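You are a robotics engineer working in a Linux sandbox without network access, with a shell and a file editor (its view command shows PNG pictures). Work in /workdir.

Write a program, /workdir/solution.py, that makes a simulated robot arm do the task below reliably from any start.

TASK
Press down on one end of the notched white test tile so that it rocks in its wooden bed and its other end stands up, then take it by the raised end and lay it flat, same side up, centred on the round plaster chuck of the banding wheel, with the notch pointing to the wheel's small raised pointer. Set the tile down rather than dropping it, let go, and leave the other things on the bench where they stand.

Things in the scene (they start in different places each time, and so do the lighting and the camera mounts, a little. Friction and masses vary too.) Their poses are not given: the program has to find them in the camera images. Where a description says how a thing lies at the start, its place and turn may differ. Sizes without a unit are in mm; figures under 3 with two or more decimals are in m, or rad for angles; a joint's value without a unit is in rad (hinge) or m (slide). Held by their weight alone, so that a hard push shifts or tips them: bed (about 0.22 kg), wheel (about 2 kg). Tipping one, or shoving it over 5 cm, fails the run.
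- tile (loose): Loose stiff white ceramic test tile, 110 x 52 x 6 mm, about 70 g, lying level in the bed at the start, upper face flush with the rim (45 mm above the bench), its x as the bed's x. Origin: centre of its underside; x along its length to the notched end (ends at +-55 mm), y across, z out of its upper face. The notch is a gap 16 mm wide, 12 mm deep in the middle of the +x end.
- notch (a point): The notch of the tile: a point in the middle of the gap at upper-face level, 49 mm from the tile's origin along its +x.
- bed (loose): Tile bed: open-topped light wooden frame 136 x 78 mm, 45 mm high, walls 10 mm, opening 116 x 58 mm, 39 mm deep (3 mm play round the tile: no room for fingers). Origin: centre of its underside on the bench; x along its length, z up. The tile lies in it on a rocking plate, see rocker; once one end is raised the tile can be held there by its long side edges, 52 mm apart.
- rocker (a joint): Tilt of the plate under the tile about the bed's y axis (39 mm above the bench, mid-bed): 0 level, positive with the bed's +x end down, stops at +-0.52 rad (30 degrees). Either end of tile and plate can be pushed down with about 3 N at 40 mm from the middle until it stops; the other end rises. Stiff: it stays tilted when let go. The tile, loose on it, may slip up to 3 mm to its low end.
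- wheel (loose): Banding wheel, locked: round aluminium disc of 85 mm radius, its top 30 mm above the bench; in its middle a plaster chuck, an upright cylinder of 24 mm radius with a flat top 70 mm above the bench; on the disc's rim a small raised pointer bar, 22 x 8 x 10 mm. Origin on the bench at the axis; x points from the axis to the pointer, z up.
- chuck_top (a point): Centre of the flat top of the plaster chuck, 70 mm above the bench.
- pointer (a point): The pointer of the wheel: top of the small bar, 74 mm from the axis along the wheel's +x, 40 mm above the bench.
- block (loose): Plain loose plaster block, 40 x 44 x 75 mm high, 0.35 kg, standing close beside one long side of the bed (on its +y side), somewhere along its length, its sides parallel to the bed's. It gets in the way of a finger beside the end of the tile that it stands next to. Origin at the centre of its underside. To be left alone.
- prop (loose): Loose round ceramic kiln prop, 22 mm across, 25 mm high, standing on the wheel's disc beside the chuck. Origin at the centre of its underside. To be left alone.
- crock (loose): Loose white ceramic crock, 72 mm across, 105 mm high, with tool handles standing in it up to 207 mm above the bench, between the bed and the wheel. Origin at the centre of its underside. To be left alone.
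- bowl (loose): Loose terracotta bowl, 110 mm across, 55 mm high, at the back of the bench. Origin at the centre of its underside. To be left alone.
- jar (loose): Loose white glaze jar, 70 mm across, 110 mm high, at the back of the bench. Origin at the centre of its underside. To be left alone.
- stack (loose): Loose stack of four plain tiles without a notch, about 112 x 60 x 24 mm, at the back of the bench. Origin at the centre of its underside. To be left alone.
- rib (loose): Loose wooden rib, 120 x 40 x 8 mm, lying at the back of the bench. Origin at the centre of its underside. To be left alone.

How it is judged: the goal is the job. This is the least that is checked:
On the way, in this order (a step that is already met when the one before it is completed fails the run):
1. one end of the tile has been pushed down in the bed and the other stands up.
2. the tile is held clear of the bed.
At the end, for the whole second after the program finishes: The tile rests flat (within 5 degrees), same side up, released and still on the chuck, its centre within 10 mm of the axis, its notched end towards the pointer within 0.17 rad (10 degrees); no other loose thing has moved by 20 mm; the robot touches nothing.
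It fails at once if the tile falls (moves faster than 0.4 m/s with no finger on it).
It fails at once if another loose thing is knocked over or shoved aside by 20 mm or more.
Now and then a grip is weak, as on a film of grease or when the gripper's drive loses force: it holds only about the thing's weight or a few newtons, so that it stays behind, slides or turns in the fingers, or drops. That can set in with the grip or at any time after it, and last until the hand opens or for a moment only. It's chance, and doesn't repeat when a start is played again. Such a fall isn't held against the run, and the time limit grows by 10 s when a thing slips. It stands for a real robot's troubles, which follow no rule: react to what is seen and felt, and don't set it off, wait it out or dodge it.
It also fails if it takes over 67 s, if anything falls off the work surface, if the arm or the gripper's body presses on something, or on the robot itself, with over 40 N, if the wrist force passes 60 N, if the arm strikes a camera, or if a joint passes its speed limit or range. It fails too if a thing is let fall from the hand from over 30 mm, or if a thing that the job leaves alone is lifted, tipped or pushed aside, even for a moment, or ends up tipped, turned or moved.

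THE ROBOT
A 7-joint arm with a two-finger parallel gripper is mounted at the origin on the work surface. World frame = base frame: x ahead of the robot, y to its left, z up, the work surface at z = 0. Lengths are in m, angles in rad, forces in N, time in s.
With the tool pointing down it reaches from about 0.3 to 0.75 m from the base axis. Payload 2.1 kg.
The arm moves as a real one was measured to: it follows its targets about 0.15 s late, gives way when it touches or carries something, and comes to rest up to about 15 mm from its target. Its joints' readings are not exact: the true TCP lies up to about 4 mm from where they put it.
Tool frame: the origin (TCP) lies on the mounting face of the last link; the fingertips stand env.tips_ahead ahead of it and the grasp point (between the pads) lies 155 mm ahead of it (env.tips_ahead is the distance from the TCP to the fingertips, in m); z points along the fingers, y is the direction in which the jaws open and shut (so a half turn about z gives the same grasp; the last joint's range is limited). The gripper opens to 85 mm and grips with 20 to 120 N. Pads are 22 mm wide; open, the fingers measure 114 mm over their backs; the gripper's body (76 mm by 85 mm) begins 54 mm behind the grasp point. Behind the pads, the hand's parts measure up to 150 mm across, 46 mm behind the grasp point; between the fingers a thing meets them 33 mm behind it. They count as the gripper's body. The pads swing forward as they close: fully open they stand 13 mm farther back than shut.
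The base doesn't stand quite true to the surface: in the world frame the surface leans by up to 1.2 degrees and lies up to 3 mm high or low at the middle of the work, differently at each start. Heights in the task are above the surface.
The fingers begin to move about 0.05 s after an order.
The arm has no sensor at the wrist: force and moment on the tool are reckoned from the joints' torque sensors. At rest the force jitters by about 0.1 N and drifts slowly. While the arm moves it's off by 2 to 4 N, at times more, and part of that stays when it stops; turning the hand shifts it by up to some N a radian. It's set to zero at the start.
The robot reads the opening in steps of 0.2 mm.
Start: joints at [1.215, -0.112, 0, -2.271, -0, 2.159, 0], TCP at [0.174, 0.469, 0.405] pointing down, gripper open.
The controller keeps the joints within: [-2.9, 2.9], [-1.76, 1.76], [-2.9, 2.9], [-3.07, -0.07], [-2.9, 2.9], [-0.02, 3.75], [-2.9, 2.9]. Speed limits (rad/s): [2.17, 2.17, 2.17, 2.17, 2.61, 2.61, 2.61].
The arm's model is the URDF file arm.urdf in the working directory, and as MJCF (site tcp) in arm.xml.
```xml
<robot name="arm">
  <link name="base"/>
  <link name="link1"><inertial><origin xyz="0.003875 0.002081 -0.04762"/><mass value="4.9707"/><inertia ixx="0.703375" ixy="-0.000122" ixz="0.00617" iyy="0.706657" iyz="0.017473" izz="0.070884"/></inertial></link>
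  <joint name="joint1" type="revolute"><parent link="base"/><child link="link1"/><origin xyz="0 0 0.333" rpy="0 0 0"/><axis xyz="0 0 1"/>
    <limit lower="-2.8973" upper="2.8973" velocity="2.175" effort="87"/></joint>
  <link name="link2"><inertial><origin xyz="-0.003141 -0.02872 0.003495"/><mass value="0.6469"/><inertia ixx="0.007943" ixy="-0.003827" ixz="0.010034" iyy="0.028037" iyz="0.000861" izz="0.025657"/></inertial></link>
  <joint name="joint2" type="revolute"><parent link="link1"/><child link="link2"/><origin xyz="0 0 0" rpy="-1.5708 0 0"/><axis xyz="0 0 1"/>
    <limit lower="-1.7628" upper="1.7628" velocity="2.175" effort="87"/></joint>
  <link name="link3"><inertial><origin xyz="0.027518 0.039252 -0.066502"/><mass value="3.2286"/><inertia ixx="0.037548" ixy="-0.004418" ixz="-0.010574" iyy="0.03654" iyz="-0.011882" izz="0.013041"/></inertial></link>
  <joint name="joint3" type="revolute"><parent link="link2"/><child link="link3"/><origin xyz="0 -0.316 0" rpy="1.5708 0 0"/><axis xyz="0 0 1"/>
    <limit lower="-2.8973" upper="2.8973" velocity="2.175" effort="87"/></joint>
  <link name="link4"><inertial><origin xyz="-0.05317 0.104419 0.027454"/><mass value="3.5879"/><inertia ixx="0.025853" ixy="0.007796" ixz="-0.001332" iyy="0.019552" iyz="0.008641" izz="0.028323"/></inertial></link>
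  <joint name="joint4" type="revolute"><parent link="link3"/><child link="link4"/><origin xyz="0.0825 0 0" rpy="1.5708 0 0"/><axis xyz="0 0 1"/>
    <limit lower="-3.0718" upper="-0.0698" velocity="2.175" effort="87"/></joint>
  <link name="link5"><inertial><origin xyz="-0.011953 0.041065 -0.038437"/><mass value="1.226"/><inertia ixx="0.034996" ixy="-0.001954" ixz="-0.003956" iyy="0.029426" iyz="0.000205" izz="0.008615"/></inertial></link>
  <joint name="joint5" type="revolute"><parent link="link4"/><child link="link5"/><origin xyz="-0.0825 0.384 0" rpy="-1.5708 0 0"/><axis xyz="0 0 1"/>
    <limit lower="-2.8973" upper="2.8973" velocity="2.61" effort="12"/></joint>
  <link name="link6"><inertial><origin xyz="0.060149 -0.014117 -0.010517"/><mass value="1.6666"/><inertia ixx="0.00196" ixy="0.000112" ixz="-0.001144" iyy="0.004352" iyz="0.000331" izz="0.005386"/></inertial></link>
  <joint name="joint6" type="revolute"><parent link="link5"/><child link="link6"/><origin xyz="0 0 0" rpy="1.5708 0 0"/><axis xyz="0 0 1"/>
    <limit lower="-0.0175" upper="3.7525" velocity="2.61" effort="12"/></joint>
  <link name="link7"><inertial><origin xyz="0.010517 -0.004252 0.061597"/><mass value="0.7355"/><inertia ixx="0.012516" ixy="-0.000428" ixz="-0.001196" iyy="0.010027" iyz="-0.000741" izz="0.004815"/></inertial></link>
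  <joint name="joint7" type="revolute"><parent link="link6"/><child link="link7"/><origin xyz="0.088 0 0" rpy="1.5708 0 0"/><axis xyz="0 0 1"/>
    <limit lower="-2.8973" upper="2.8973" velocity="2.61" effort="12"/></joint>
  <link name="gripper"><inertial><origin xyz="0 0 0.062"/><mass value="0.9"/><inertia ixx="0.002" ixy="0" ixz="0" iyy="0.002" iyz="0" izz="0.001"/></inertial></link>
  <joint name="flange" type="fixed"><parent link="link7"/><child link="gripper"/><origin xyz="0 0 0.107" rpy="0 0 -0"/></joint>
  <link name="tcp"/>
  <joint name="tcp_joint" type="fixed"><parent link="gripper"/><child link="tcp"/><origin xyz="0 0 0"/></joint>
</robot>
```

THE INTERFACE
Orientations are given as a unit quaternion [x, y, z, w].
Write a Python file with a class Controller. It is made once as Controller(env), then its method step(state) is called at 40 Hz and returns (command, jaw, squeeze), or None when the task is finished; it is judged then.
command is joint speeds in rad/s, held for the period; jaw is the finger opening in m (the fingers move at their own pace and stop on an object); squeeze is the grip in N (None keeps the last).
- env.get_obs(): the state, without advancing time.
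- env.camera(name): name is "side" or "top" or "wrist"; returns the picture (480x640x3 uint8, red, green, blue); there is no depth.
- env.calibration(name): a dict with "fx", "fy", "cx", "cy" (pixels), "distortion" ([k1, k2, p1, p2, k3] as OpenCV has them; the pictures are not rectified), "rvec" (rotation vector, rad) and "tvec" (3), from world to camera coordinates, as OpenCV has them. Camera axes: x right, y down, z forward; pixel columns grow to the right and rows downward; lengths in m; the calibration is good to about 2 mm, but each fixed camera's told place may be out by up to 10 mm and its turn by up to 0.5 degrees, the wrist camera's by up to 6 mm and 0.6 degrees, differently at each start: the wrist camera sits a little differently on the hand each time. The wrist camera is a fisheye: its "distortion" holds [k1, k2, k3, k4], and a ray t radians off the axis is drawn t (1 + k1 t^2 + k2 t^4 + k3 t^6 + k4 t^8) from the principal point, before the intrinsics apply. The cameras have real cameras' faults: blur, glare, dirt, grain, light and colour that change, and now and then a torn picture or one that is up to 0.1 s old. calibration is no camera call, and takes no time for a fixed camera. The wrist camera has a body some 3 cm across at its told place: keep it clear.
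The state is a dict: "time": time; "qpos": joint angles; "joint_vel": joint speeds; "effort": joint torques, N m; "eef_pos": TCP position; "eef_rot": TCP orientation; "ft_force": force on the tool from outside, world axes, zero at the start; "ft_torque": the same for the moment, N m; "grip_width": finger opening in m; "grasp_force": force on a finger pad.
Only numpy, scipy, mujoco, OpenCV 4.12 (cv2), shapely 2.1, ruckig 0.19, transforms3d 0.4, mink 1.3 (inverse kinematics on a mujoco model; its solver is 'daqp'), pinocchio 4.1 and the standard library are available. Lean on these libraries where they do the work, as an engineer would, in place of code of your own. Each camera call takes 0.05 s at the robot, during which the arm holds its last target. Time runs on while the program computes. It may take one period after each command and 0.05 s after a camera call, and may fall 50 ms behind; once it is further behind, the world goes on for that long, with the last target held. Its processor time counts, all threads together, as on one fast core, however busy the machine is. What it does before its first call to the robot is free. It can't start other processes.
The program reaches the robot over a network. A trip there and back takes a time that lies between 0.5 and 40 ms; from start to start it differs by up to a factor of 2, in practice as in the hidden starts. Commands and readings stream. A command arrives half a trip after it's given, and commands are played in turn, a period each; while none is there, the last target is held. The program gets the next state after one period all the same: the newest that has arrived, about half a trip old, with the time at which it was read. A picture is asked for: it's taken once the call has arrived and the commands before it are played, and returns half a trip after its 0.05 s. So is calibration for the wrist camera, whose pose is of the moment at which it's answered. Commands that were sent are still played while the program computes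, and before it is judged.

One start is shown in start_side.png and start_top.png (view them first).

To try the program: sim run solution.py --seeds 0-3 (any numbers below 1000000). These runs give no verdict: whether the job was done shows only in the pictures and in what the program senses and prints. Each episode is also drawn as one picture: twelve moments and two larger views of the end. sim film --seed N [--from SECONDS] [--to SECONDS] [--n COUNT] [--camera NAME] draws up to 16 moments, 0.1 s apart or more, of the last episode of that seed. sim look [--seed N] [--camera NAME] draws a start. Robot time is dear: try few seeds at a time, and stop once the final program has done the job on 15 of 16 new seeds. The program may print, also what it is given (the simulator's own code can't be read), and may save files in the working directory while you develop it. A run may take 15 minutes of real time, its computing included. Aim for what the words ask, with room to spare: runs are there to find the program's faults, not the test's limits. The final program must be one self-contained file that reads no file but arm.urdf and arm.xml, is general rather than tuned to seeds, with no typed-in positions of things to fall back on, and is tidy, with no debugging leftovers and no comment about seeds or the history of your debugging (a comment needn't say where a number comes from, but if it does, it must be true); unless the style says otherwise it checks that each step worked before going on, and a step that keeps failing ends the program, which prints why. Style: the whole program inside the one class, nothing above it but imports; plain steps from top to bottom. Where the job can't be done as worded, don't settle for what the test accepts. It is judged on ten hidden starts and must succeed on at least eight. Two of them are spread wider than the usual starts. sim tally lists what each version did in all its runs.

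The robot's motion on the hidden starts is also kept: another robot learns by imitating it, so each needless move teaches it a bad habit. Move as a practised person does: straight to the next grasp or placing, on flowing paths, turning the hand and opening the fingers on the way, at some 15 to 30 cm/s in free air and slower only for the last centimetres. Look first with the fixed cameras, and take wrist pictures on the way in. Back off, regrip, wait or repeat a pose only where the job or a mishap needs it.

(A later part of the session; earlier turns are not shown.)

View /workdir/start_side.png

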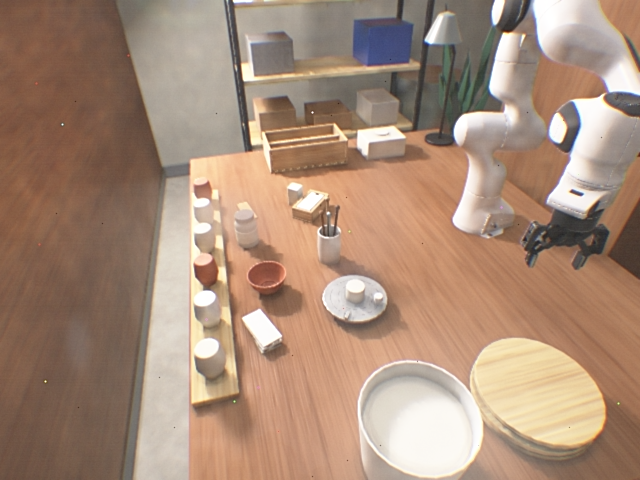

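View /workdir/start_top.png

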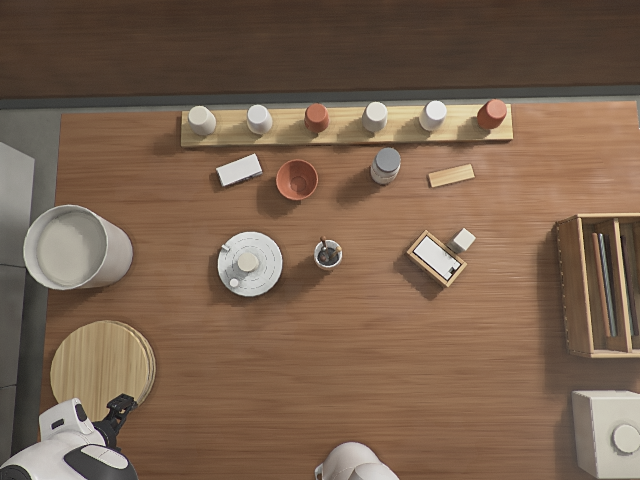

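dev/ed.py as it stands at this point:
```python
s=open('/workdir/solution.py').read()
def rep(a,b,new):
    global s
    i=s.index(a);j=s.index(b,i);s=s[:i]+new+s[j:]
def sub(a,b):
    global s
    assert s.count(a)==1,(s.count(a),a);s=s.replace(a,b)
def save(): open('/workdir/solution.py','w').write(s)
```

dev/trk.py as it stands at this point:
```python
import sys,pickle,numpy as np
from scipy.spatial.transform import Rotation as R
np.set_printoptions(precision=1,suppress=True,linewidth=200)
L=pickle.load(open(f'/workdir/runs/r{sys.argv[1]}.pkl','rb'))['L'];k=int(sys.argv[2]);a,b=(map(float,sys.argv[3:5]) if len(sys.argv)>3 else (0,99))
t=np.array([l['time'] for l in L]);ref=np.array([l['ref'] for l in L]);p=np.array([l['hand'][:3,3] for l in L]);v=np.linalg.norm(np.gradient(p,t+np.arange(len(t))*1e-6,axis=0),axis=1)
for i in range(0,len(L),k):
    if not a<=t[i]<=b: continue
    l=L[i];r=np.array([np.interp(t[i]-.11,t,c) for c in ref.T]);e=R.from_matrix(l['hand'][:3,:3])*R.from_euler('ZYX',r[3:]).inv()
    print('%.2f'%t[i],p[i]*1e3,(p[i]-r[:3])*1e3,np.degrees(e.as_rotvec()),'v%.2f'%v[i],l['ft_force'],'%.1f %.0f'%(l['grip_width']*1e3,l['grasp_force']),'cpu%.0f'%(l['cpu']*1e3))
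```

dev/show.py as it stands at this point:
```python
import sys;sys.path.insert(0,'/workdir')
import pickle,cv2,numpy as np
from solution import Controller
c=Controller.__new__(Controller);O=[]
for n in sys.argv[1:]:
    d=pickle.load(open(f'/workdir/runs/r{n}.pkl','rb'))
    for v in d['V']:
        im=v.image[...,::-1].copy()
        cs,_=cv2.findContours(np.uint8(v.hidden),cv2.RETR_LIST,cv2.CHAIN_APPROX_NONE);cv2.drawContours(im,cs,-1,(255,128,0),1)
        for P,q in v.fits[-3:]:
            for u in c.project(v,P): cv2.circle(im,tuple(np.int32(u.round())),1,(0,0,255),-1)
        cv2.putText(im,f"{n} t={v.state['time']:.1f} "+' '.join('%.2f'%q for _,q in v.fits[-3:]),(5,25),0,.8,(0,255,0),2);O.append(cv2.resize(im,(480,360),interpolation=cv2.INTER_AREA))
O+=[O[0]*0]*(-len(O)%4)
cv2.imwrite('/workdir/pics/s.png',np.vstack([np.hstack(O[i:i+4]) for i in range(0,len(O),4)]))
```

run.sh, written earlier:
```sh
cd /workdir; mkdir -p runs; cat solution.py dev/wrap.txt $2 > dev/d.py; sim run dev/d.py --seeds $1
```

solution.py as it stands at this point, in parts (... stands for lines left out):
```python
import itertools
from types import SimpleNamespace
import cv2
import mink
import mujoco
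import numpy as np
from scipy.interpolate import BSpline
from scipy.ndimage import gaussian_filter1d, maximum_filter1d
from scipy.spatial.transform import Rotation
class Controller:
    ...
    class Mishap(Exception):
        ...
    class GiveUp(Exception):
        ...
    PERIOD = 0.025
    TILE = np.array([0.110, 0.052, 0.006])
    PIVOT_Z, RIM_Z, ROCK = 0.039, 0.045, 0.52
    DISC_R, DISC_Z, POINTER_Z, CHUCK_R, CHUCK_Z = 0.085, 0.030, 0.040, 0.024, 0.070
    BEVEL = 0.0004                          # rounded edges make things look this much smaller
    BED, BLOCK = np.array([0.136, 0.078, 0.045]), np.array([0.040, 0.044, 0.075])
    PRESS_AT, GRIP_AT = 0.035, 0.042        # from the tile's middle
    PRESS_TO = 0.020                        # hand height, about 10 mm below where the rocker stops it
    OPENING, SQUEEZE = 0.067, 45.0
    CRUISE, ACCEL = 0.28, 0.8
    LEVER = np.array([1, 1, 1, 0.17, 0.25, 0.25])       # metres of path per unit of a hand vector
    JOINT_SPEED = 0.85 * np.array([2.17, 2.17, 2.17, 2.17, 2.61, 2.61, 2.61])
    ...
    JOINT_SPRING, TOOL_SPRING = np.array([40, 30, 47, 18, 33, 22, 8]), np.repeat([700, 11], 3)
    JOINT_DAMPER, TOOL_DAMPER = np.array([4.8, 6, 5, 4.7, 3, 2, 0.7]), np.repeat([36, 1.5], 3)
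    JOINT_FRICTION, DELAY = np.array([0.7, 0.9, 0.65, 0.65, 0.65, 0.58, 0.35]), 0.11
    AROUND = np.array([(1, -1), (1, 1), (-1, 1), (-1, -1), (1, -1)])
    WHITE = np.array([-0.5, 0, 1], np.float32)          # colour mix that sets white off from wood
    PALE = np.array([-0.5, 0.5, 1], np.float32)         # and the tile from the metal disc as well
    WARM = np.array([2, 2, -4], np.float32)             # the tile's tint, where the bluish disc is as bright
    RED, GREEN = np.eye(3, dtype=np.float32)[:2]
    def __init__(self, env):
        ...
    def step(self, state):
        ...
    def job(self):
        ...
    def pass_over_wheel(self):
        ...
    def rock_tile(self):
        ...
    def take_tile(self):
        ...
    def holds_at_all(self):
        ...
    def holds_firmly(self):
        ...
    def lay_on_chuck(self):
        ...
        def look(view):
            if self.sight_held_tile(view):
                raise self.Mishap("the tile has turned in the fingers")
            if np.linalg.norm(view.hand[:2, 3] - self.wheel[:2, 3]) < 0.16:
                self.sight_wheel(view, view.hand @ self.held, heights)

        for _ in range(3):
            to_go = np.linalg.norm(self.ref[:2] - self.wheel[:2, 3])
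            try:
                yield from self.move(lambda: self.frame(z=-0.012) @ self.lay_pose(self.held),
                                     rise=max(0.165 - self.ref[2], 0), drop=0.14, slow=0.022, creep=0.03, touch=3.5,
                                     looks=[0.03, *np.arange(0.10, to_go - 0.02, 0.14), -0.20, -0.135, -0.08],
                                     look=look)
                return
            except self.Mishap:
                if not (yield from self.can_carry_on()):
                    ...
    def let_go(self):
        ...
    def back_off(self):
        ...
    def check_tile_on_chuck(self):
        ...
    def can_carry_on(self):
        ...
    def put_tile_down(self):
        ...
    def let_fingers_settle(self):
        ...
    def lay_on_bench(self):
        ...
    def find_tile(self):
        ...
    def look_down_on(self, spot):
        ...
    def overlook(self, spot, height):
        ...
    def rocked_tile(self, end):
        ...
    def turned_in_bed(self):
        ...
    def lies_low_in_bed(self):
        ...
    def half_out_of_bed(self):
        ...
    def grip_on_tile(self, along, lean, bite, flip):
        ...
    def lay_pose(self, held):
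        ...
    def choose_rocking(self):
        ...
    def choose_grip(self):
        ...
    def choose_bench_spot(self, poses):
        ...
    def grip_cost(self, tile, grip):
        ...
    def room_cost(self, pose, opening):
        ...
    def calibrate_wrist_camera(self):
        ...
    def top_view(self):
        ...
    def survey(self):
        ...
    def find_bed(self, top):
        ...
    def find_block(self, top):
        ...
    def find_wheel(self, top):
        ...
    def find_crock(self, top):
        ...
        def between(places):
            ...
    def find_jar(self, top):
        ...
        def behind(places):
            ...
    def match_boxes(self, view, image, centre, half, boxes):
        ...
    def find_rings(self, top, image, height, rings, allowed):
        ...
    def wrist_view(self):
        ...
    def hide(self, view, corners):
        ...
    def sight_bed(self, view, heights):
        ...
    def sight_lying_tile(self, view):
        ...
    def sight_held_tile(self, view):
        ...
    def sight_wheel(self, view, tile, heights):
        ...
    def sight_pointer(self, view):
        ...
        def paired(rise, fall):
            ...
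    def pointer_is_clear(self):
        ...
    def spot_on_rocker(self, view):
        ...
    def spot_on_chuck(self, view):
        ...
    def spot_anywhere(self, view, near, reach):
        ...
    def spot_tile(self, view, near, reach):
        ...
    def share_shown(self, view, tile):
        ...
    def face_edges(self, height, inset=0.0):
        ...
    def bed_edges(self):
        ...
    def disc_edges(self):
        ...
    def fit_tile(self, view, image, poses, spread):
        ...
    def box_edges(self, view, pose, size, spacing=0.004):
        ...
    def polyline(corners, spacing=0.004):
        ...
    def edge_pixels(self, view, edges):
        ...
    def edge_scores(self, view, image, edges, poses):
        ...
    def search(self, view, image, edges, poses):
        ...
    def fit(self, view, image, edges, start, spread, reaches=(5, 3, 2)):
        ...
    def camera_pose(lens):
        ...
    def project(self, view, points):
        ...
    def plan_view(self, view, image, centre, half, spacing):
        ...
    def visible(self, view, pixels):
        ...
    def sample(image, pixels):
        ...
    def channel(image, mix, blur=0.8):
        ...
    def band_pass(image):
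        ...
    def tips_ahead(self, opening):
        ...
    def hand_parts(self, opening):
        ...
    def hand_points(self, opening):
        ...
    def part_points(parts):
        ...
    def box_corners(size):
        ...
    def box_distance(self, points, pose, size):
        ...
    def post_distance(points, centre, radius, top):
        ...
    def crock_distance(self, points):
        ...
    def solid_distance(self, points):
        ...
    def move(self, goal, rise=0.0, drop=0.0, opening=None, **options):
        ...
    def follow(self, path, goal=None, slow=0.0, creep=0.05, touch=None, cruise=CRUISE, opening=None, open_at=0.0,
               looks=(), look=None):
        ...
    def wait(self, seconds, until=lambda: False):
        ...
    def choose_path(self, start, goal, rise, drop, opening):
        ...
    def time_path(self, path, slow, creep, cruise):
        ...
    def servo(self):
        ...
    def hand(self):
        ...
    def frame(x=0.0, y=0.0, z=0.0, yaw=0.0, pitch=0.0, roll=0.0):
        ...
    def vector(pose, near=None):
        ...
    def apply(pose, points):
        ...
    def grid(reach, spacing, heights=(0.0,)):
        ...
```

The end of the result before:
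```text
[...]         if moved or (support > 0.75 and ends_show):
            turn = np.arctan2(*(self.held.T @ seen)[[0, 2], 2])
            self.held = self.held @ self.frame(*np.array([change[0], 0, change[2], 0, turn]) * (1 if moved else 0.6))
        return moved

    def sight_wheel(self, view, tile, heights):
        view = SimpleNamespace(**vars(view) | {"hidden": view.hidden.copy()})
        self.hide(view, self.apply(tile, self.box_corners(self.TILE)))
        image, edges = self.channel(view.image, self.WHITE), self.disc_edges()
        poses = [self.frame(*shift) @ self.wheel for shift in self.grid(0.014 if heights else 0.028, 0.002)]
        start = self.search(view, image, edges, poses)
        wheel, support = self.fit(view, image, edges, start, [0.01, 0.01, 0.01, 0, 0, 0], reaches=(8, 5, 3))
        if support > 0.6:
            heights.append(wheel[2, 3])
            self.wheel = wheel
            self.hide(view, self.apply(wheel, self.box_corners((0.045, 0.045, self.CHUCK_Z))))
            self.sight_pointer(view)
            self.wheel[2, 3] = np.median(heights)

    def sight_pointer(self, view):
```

```bash
cd /workdir && python - <<'E'
import sys;sys.path.insert(0,'dev')
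from ed import rep,sub,save
rep("            try:\n                yield from self.move(lambda: self.frame(z=-0.012)","            except self.Mishap:\n                if not (yield","""            looks = [0.03, *np.arange(0.10, to_go - 0.02, 0.14), -0.20, -0.135, -0.08]
            try:
                touched = yield from self.move(lambda: self.frame(z=-0.012) @ self.lay_pose(self.held),
                                               rise=max(0.165 - self.ref[2], 0), drop=0.14,
                                               slow=0.022, creep=0.03, touch=3.5, looks=looks, look=look)
                if not touched:             # a weak grip has let the tile tip over the chuck's edge: level it again
                    yield from self.move(lambda: self.lay_pose(self.held), cruise=0.04)
                    yield from self.wait(self.DELAY)
                return
""")
save()
E
cat > dev/inj4.txt <<'E'

Wrapped = Controller
class Controller(Wrapped):
    over=0
    def step(s, st):
        on=s.held is not None and not s.over and np.hypot(*(s.ref[:2]-s.wheel[:2,3]))<.07 and s.ref[2]-s.wheel[2,3]<.088
        if on: s.was=1
        if getattr(s,'was',0) and s.held is None: s.over=1
        r=super().step(st)
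        return r if r is None or not on else (r[0],max(.05193,r[1]),r[2])
E
sh dev/run.sh 214 dev/inj4.txt; python dev/trk.py 27 3 10 14.5 | cut -c1-130; sim tally | tail -2
```

```text
seed 214: ran (15.24 s, 1.18 s of it while the program computed)
  peaks (forces smoothed over 0.04 s; joint_speed as a share of its limit): {'wrist_N': 17.71, 'joint_speed': 0.56}
  printed:
    The tile was set down on the chuck, but the last pictures are too poor to confirm it.
    log 27
seed 214 drawn, picture: /workdir/pics/film_47_214.png
1 run
10.05 [ 598.  -142.6   89.8] [ 1.3 -1.5  0.3] [0.4 0.1 0.4] v0.05 [3.8 4.1 1.7] 50.6 47 cpu1
10.12 [ 597.6 -142.2   85.7] [ 0.9 -1.1  0.8] [0.4 0.1 0.4] v0.06 [3.9 4.4 1.8] 51.9 4 cpu0
10.20 [ 597.4 -141.8   81.5] [ 0.6 -0.8  0.5] [0.5 0.1 0.5] v0.05 [4.  3.9 2. ] 51.9 3 cpu0
10.28 [ 597.3 -141.5   77.6] [ 0.5 -0.5 -0. ] [0.5 0.1 0.5] v0.05 [3.8 3.3 1.6] 51.9 3 cpu0
10.35 [ 597.4 -141.2   74.4] [ 0.5 -0.2 -0.6] [0.5 0.1 0.5] v0.04 [4.1 3.4 1.2] 51.9 3 cpu0
10.43 [ 597.5 -140.9   71.8] [ 0.7  0.1 -0.8] [0.5 0.1 0.6] v0.03 [4.  3.1 0.4] 51.9 3 cpu0
10.50 [ 597.7 -140.7   69.5] [ 0.8  0.3 -0.8] [0.5 0.1 0.6] v0.03 [ 4.   3.5 -0.1] 51.9 3 cpu0
10.57 [ 597.8 -140.5   67.4] [ 1.   0.4 -0.6] [0.5 0.1 0.6] v0.02 [4.1 3.3 0.8] 51.9 3 cpu0
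10.65 [ 598.  -140.5   65.9] [1.1 0.5 0.2] [0.5 0.1 0.5] v0.02 [4.4 3.5 1.3] 51.9 3 cpu0
10.72 [ 598.1 -140.4   64.8] [1.2 0.6 1.2] [0.5 0.  0.5] v0.02 [4.7 3.6 2. ] 51.9 2 cpu0
10.80 [ 598.1 -140.4   63.5] [1.3 0.6 2.2] [ 0.4 -0.   0.4] v0.02 [4.8 3.8 2.3] 51.9 2 cpu0
10.88 [ 598.1 -140.3   61.6] [1.3 0.7 2.6] [ 0.4 -0.   0.4] v0.03 [4.5 4.  2. ] 51.9 2 cpu0
10.95 [ 598.  -140.3   59.3] [1.1 0.7 2.5] [ 0.3 -0.1  0.3] v0.03 [4.9 4.8 1.7] 51.9 2 cpu0
11.03 [ 597.8 -140.3   56.6] [0.9 0.6 1.8] [ 0.3 -0.   0.3] v0.04 [5.2 4.8 1.5] 51.9 2 cpu0
11.10 [ 597.8 -140.4   54.2] [0.9 0.6 0.9] [ 0.3 -0.1  0.3] v0.03 [5.6 4.6 1.1] 51.9 2 cpu0
11.18 [ 597.8 -140.4   52.6] [1.  0.6 0.3] [ 0.2 -0.1  0.3] v0.02 [5.7 4.7 1.3] 51.9 2 cpu0
11.25 [ 597.7 -140.3   51.9] [ 0.8  0.6 -0. ] [ 0.2 -0.   0.3] v0.00 [5.8 4.2 1. ] 51.9 2 cpu0
11.32 [ 597.7 -140.3   51.9] [ 0.8  0.6 -0. ] [ 0.2 -0.   0.3] v0.00 [5.9 4.1 1.2] 51.9 2 cpu0
11.40 [ 597.7 -140.3   51.9] [ 0.8  0.6 -0.3] [ 0.2 -0.   0.3] v0.00 [5.5 4.1 1.1] 51.9 2 cpu0
11.47 [ 597.8 -140.4   52.3] [ 0.9  0.6 -1.5] [ 0.2 -0.1  0.3] v0.01 [ 5.3  4.4 -0.7] 51.9 2 cpu0
11.55 [ 598.4 -140.5   53.6] [ 1.5  0.5 -2.9] [ 0.2 -0.2  0.3] v0.03 [ 5.   3.9 -0.6] 51.9 2 cpu0
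11.62 [ 598.9 -140.6   55.8] [ 2.1  0.3 -3.7] [ 0.2 -0.3  0.3] v0.03 [ 5.2  3.8 -0.9] 51.9 2 cpu0
11.70 [ 599.  -140.7   58.4] [ 2.1  0.3 -3.7] [ 0.2 -0.3  0.3] v0.04 [ 4.7  4.4 -1. ] 51.9 2 cpu0
11.78 [ 598.9 -140.8   60.8] [ 2.   0.2 -2.8] [ 0.2 -0.3  0.2] v0.02 [ 4.8  4.6 -1. ] 51.9 2 cpu0
11.85 [ 599.1 -140.8   61.7] [ 2.2  0.2 -2.2] [ 0.1 -0.4  0.2] v0.00 [ 4.8  4.6 -1.1] 51.9 2 cpu0
11.93 [ 599.1 -140.8   61.7] [ 2.2  0.2 -2.2] [ 0.1 -0.4  0.2] v0.00 [ 4.6  4.5 -1.7] 51.9 2 cpu0
12.00 [ 599.1 -140.8   61.7] [ 2.2  0.2 -2.2] [ 0.1 -0.4  0.2] v0.00 [ 4.8  4.6 -0.8] 57.9 0 cpu0
12.07 [ 599.1 -140.8   61.8] [ 2.2  0.2 -2.1] [ 0.1 -0.4  0.2] v0.00 [ 4.8  4.6 -1.1] 66.7 0 cpu0
12.15 [ 599.1 -140.8   61.9] [ 2.2  0.2 -2.1] [ 0.1 -0.4  0.2] v0.00 [ 4.7  4.6 -1.1] 67.1 0 cpu2
12.22 [ 599.2 -140.9   62.4] [ 2.3  0.1 -2.3] [ 0.1 -0.4  0.2] v0.02 [ 4.9  4.8 -1.7] 67.1 0 cpu0
12.30 [ 598.1 -140.8   65.3] [ 1.2  0.2 -2.9] [ 0.1 -0.2  0.2] v0.07 [ 4.8  4.  -2.1] 67.1 0 cpu0
12.38 [ 596.8 -140.8   72.9] [-0.1  0.2 -3. ] [0.1 0.  0.2] v0.14 [ 3.8  4.3 -1.7] 67.1 0 cpu0
12.45 [ 595.8 -141.    85.8] [-1.1 -0.  -2.1] [0.1 0.1 0.1] v0.21 [ 3.7  4.  -1.4] 67.1 0 cpu0
12.53 [ 595.1 -141.3  103. ] [-1.8 -0.3  0.2] [-0.   0.2 -0. ] v0.24 [4.1 4.7 0. ] 67.1 0 cpu0
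12.60 [ 594.6 -141.4  120.5] [-2.2 -0.4  3.9] [-0.1  0.2 -0.1] v0.21 [4.7 4.3 2.3] 67.1 0 cpu0
12.68 [ 594.4 -141.3  132.7] [-2.5 -0.3  6.3] [-0.2  0.1 -0.2] v0.12 [4.8 4.2 3. ] 67.1 0 cpu0
12.75 [ 594.2 -141.1  137.8] [-2.7 -0.1  6. ] [-0.2  0.1 -0.2] v0.02 [4.1 4.4 3.1] 67.1 0 cpu0
12.82 [ 594.1 -141.   137.7] [-2.8 -0.   4.1] [-0.2  0.2 -0.2] v0.01 [4.9 4.2 1.4] 67.1 0 cpu0
12.90 [ 593.8 -140.9  136.8] [-3.1  0.   2.9] [-0.2  0.2 -0.2] v0.01 [5.  4.  1.3] 67.1 0 cpu0
version 18, dev/d.py: 1 runs, on seeds 214; peak wrist force 18 N, highest fall 6 mm, largest shift of a thing to be left alone 2 mm
The program as it stands hasn't run.
```

```bash
cd /workdir && python dev/show.py 27; python dev/trk.py 27 4 6 10.1 | cut -c1-130
```

View /workdir/pics/s.png

View /workdir/pics/film_47_214.png

```text
6.00 [575.6 214.9  81.2] [-0.7  0.3  0.6] [-0.2  0.   0.2] v0.11 [ 6.5  4.6 -0.5] 67.1 0 cpu0
6.10 [575.8 215.3  72.3] [-0.2  0.2 -1. ] [-0.1  0.1  0.1] v0.07 [ 7.3  4.6 -0.2] 67.1 0 cpu0
6.20 [575.8 215.2  66.7] [ 0.1 -0.1 -1. ] [-0.1  0.1  0. ] v0.04 [ 6.7  3.9 -0.8] 67.1 0 cpu0
6.30 [575.6 215.2  63. ] [ 0.  -0.3 -0.2] [-0.1  0.  -0.1] v0.03 [ 6.2  3.2 -1.1] 67.1 0 cpu0
6.40 [575.4 215.3  59.7] [-0.1 -0.3  0.4] [-0.1  0.  -0.1] v0.03 [ 6.6  3.5 -0.9] 67.1 0 cpu0
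6.50 [575.2 215.2  56.6] [-0.3 -0.3 -0.1] [-0.1  0.  -0.1] v0.02 [ 6.   2.8 -1.1] 67.1 0 cpu0
6.60 [575.  215.3  55.8] [-0.5 -0.3 -0.4] [-0.1  0.  -0.1] v0.00 [ 6.1  3.  -0.5] 67.1 0 cpu0
6.70 [575.  215.4  55.9] [-0.5 -0.2 -0.4] [-0.   0.  -0.1] v0.00 [ 6.4  3.  -0.8] 54.0 0 cpu0
6.80 [575.3 215.6  56.3] [-0.2  0.   0.1] [-0.  -0.  -0.1] v0.00 [ 6.4  3.  -0.3] 50.6 47 cpu0
6.90 [575.3 215.6  56.3] [-0.2  0.  -0.4] [-0.  -0.  -0.1] v0.00 [ 6.3  3.  -0.3] 50.6 47 cpu0
7.00 [575.7 216.1  57.6] [ 0.2  0.5 -2.7] [ 0.  -0.1 -0.1] v0.04 [ 6.6  3.4 -2.2] 50.6 47 cpu0
7.10 [576.7 216.7  64.1] [ 1.2  1.2 -4.5] [ 0.1 -0.3 -0. ] v0.09 [ 6.2  3.3 -1.4] 50.6 47 cpu0
7.28 [577.5 216.1  87. ] [ 2.   0.6 -4. ] [ 0.  -0.3 -0. ] v0.17 [ 8.2  4.2 -2.1] 50.6 47 cpu1
7.38 [577.3 216.1 104.5] [ 1.8  0.5 -3.7] [ 0.  -0.3 -0. ] v0.18 [ 7.7  4.7 -2.3] 50.6 47 cpu0
7.47 [577.  215.6 124.1] [ 1.8  0.5 -2. ] [ 0.  -0.3 -0.1] v0.20 [7.4 3.3 1.5] 50.6 47 cpu0
7.58 [575.9 213.6 141.5] [2.6 1.3 1.4] [-0.  -0.3 -0.1] v0.15 [8.3 2.8 2.4] 50.6 47 cpu0
7.75 [565.8 200.  159.5] [3.  3.1 1.6] [-0.  -0.3 -0.4] v0.17 [ 7.4  3.3 -0.2] 50.6 47 cpu0
7.85 [556.6 186.2 165.9] [4.  4.7 0.7] [-0.2 -0.4 -0.8] v0.23 [8.2 6.  0.7] 50.6 47 cpu1
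7.95 [540.4 163.  168.7] [ 1.5  2.  -0.2] [-0.2  0.1 -0.6] v0.30 [7.2 5.4 0.3] 50.6 47 cpu0
8.05 [525.9 137.3 171.3] [-0.1 -1.6  0.5] [-0.1  0.1 -0.5] v0.27 [5.5 2.6 1. ] 50.6 47 cpu0
8.22 [509.8  97.3 175.5] [-0.6 -0.5  1.6] [ 0.2 -0.4 -0.4] v0.24 [5.3 2.  0.3] 50.6 47 cpu27
8.32 [504.9  75.5 177.1] [-0.8  2.2  1.1] [ 0.5 -0.4 -0.5] v0.18 [ 5.1 -0.3  1.9] 50.6 47 cpu0
8.43 [502.   57.3 177.8] [-1.7  8.8 -0.3] [ 0.3 -0.6 -0.5] v0.23 [4.8 6.3 0. ] 50.6 47 cpu1
8.53 [501.5  30.  180.2] [-3.   6.3  0.1] [ 0.2 -0.3 -0.1] v0.30 [ 4.7  3.6 -0.1] 50.6 47 cpu0
8.62 [505.3   0.5 183.7] [-2.6  1.4  1.7] [ 0.2 -0.2  0.1] v0.29 [5.5 3.5 0.6] 50.6 47 cpu1
8.72 [511.4 -26.2 186.2] [-2.8 -1.2  2.3] [ 0.3 -0.1  0.1] v0.26 [6.  3.  0.4] 50.6 47 cpu0
8.82 [520.5 -49.1 187.9] [-3.  -0.8  2.2] [ 0.5 -0.   0.2] v0.25 [4.2 3.3 0.8] 50.6 47 cpu0
9.05 [552.5 -95.2 191. ] [-3.1  1.2  2.8] [0.5 0.1 0.3] v0.22 [6.2 2.8 1.6] 50.6 47 cpu0
9.15 [ 563.3 -106.   187.2] [-1.8  1.7 -0.5] [0.8 0.6 0.1] v0.11 [3.8 4.3 0.8] 50.6 47 cpu0
9.32 [ 579.8 -125.8  184.4] [-5.   5.1  5.8] [-0.  -0.3  0.2] v0.21 [4.  5.3 1.6] 50.6 47 cpu1
9.43 [ 589.6 -140.2  177.4] [-1.6 -1.9  7.9] [-0.1 -0.3  0.6] v0.17 [4.2 2.2 1.3] 50.6 47 cpu0
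9.53 [ 592.7 -146.9  162.2] [-1.3 -5.4  5.1] [0.1 0.1 0.5] v0.19 [3.7 1.5 1.8] 50.6 47 cpu0
9.70 [ 595.2 -146.7  124.8] [ 0.2 -4.4 -2.9] [0.3 0.2 0.5] v0.22 [3.2 5.1 1.4] 50.6 47 cpu0
9.80 [ 595.8 -145.2  106.6] [ 0.1 -3.5 -6.6] [0.3 0.3 0.5] v0.13 [2.8 3.8 1.5] 50.6 47 cpu1
9.90 [ 597.4 -144.1   97.6] [ 1.2 -2.7 -4.3] [0.4 0.2 0.4] v0.06 [3.7 3.3 1.3] 50.6 47 cpu0
10.00 [ 598.1 -143.    92.4] [ 1.5 -1.8 -0.7] [0.4 0.1 0.4] v0.05 [3.8 3.8 2.4] 50.6 47 cpu0
10.10 [ 597.8 -142.3   87.1] [ 1.  -1.2  0.8] [0.4 0.1 0.4] v0.06 [3.5 3.9 2. ] 51.7 10 cpu0
```

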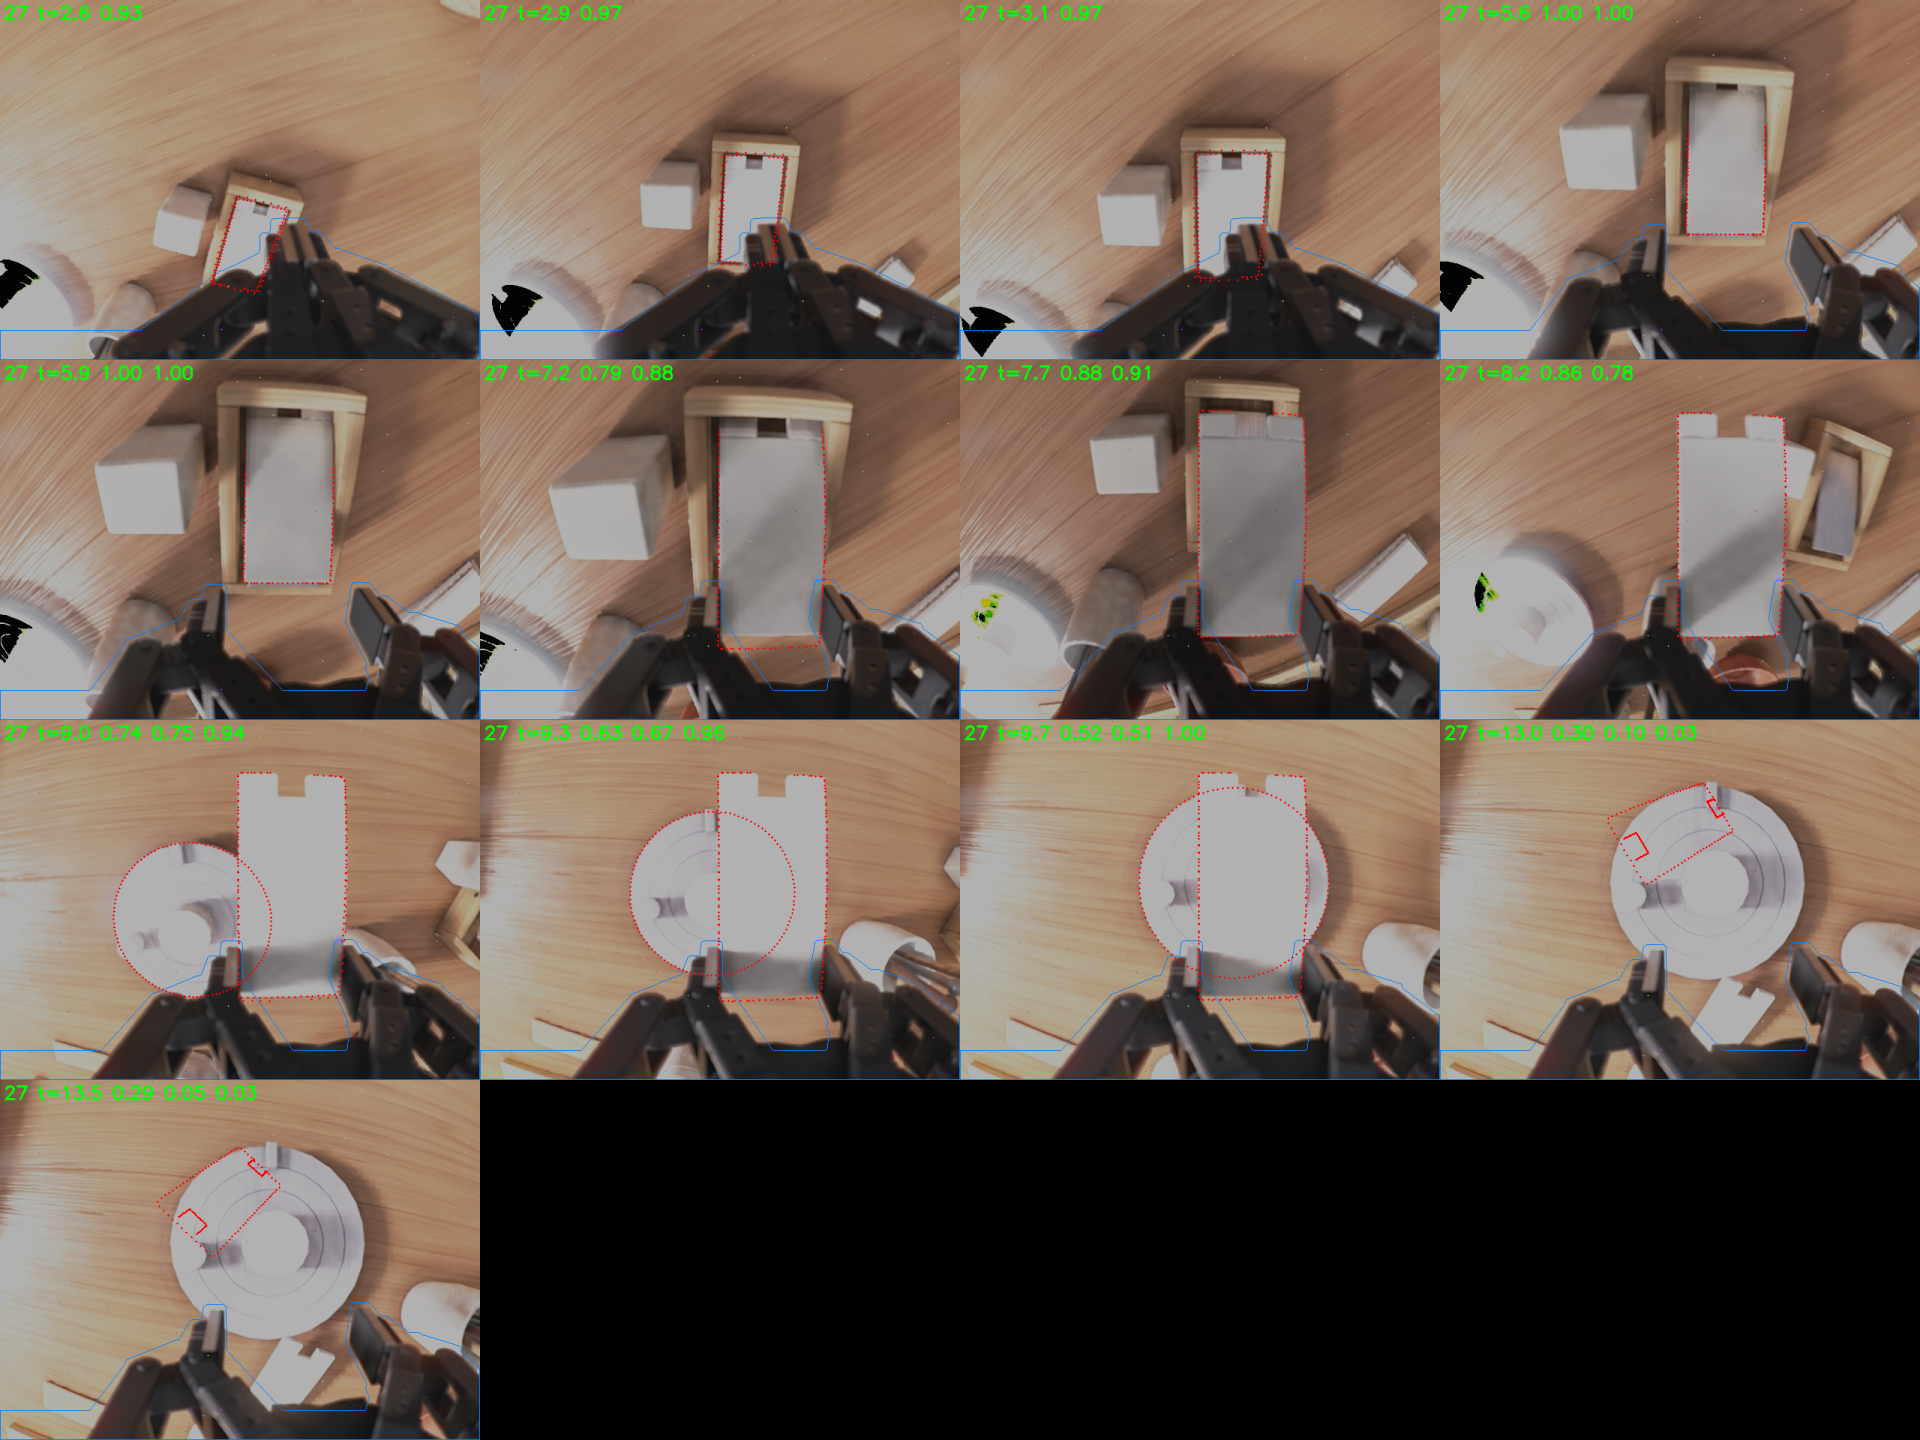

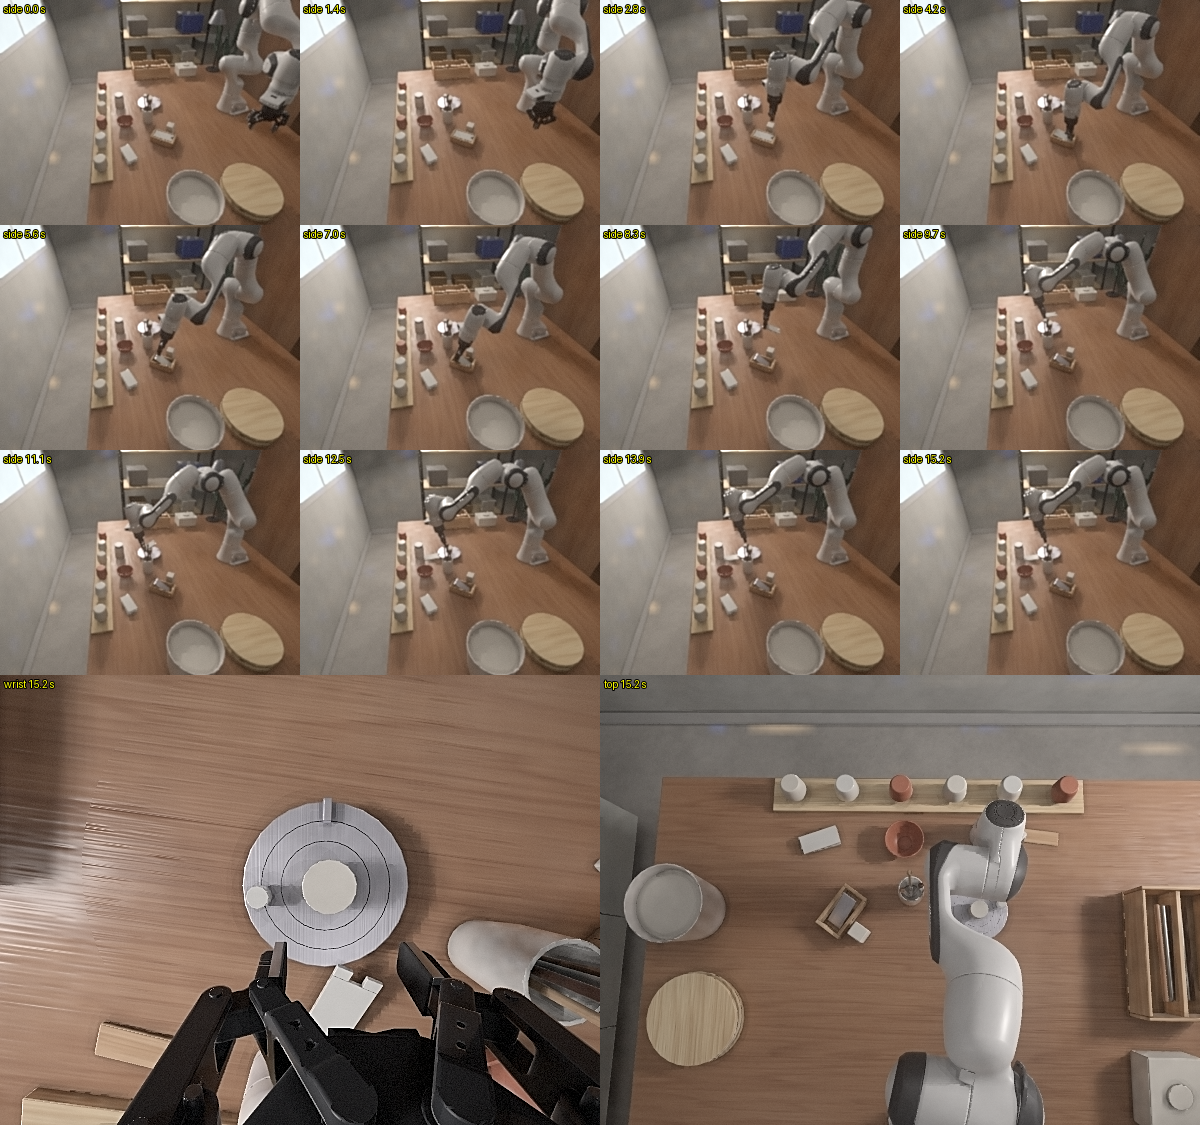

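```bash
cd /workdir && python - <<'E'
import sys;sys.path.insert(0,'.')
import pickle,numpy as np
from solution import Controller
for n in (4,5,6,7,8,10,11,12,13,14,15,16,18,19,20,21,23,24,25):
    d=pickle.load(open(f'runs/r{n}.pkl','rb'));c=Controller.__new__(Controller);c.__dict__.update(d['S']);c.pointer_votes,c.pointer_views=np.zeros((2,360))
    V=[v for v in d['V'] if v.held is not None][-3:];h=[]
    for v in V:
        if np.linalg.norm(v.hand[:2,3]-c.wheel[:2,3])<.16:c.sight_wheel(v,v.hand@v.held,h)
    L=[l for l in d['L'] if l['time']>V[-1].state['time']];i=next(i for i,l in enumerate(L) if l['jaw']>0)
    z=lambda H:((H@V[-1].held)[2,3]-.07-np.median(h))*1e3
    print(n,'tile z at touch %.1f, commanded %.1f'%(z(L[i]['hand']),z(c.frame(*L[i-1]['ref']))))
E
```

```text
4 tile z at touch 1.5, commanded -1.8
5 tile z at touch 1.6, commanded -1.0
6 tile z at touch 3.5, commanded 0.5
7 tile z at touch -4.6, commanded -8.4
8 tile z at touch 7.5, commanded 4.8
10 tile z at touch 1.8, commanded -0.8
11 tile z at touch 3.2, commanded 0.5
12 tile z at touch -1.2, commanded -4.3
13 tile z at touch 4.8, commanded 2.3
14 tile z at touch 0.9, commanded -2.0
15 tile z at touch 2.6, commanded 0.1
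16 tile z at touch 0.3, commanded -2.6
18 tile z at touch 6.8, commanded 1.1
19 tile z at touch 4.8, commanded 2.2
20 tile z at touch 2.7, commanded 0.0
21 tile z at touch 2.6, commanded 0.3
23 tile z at touch 2.2, commanded -0.2
24 tile z at touch -2.3, commanded -4.8
25 tile z at touch 2.7, commanded -0.0
```

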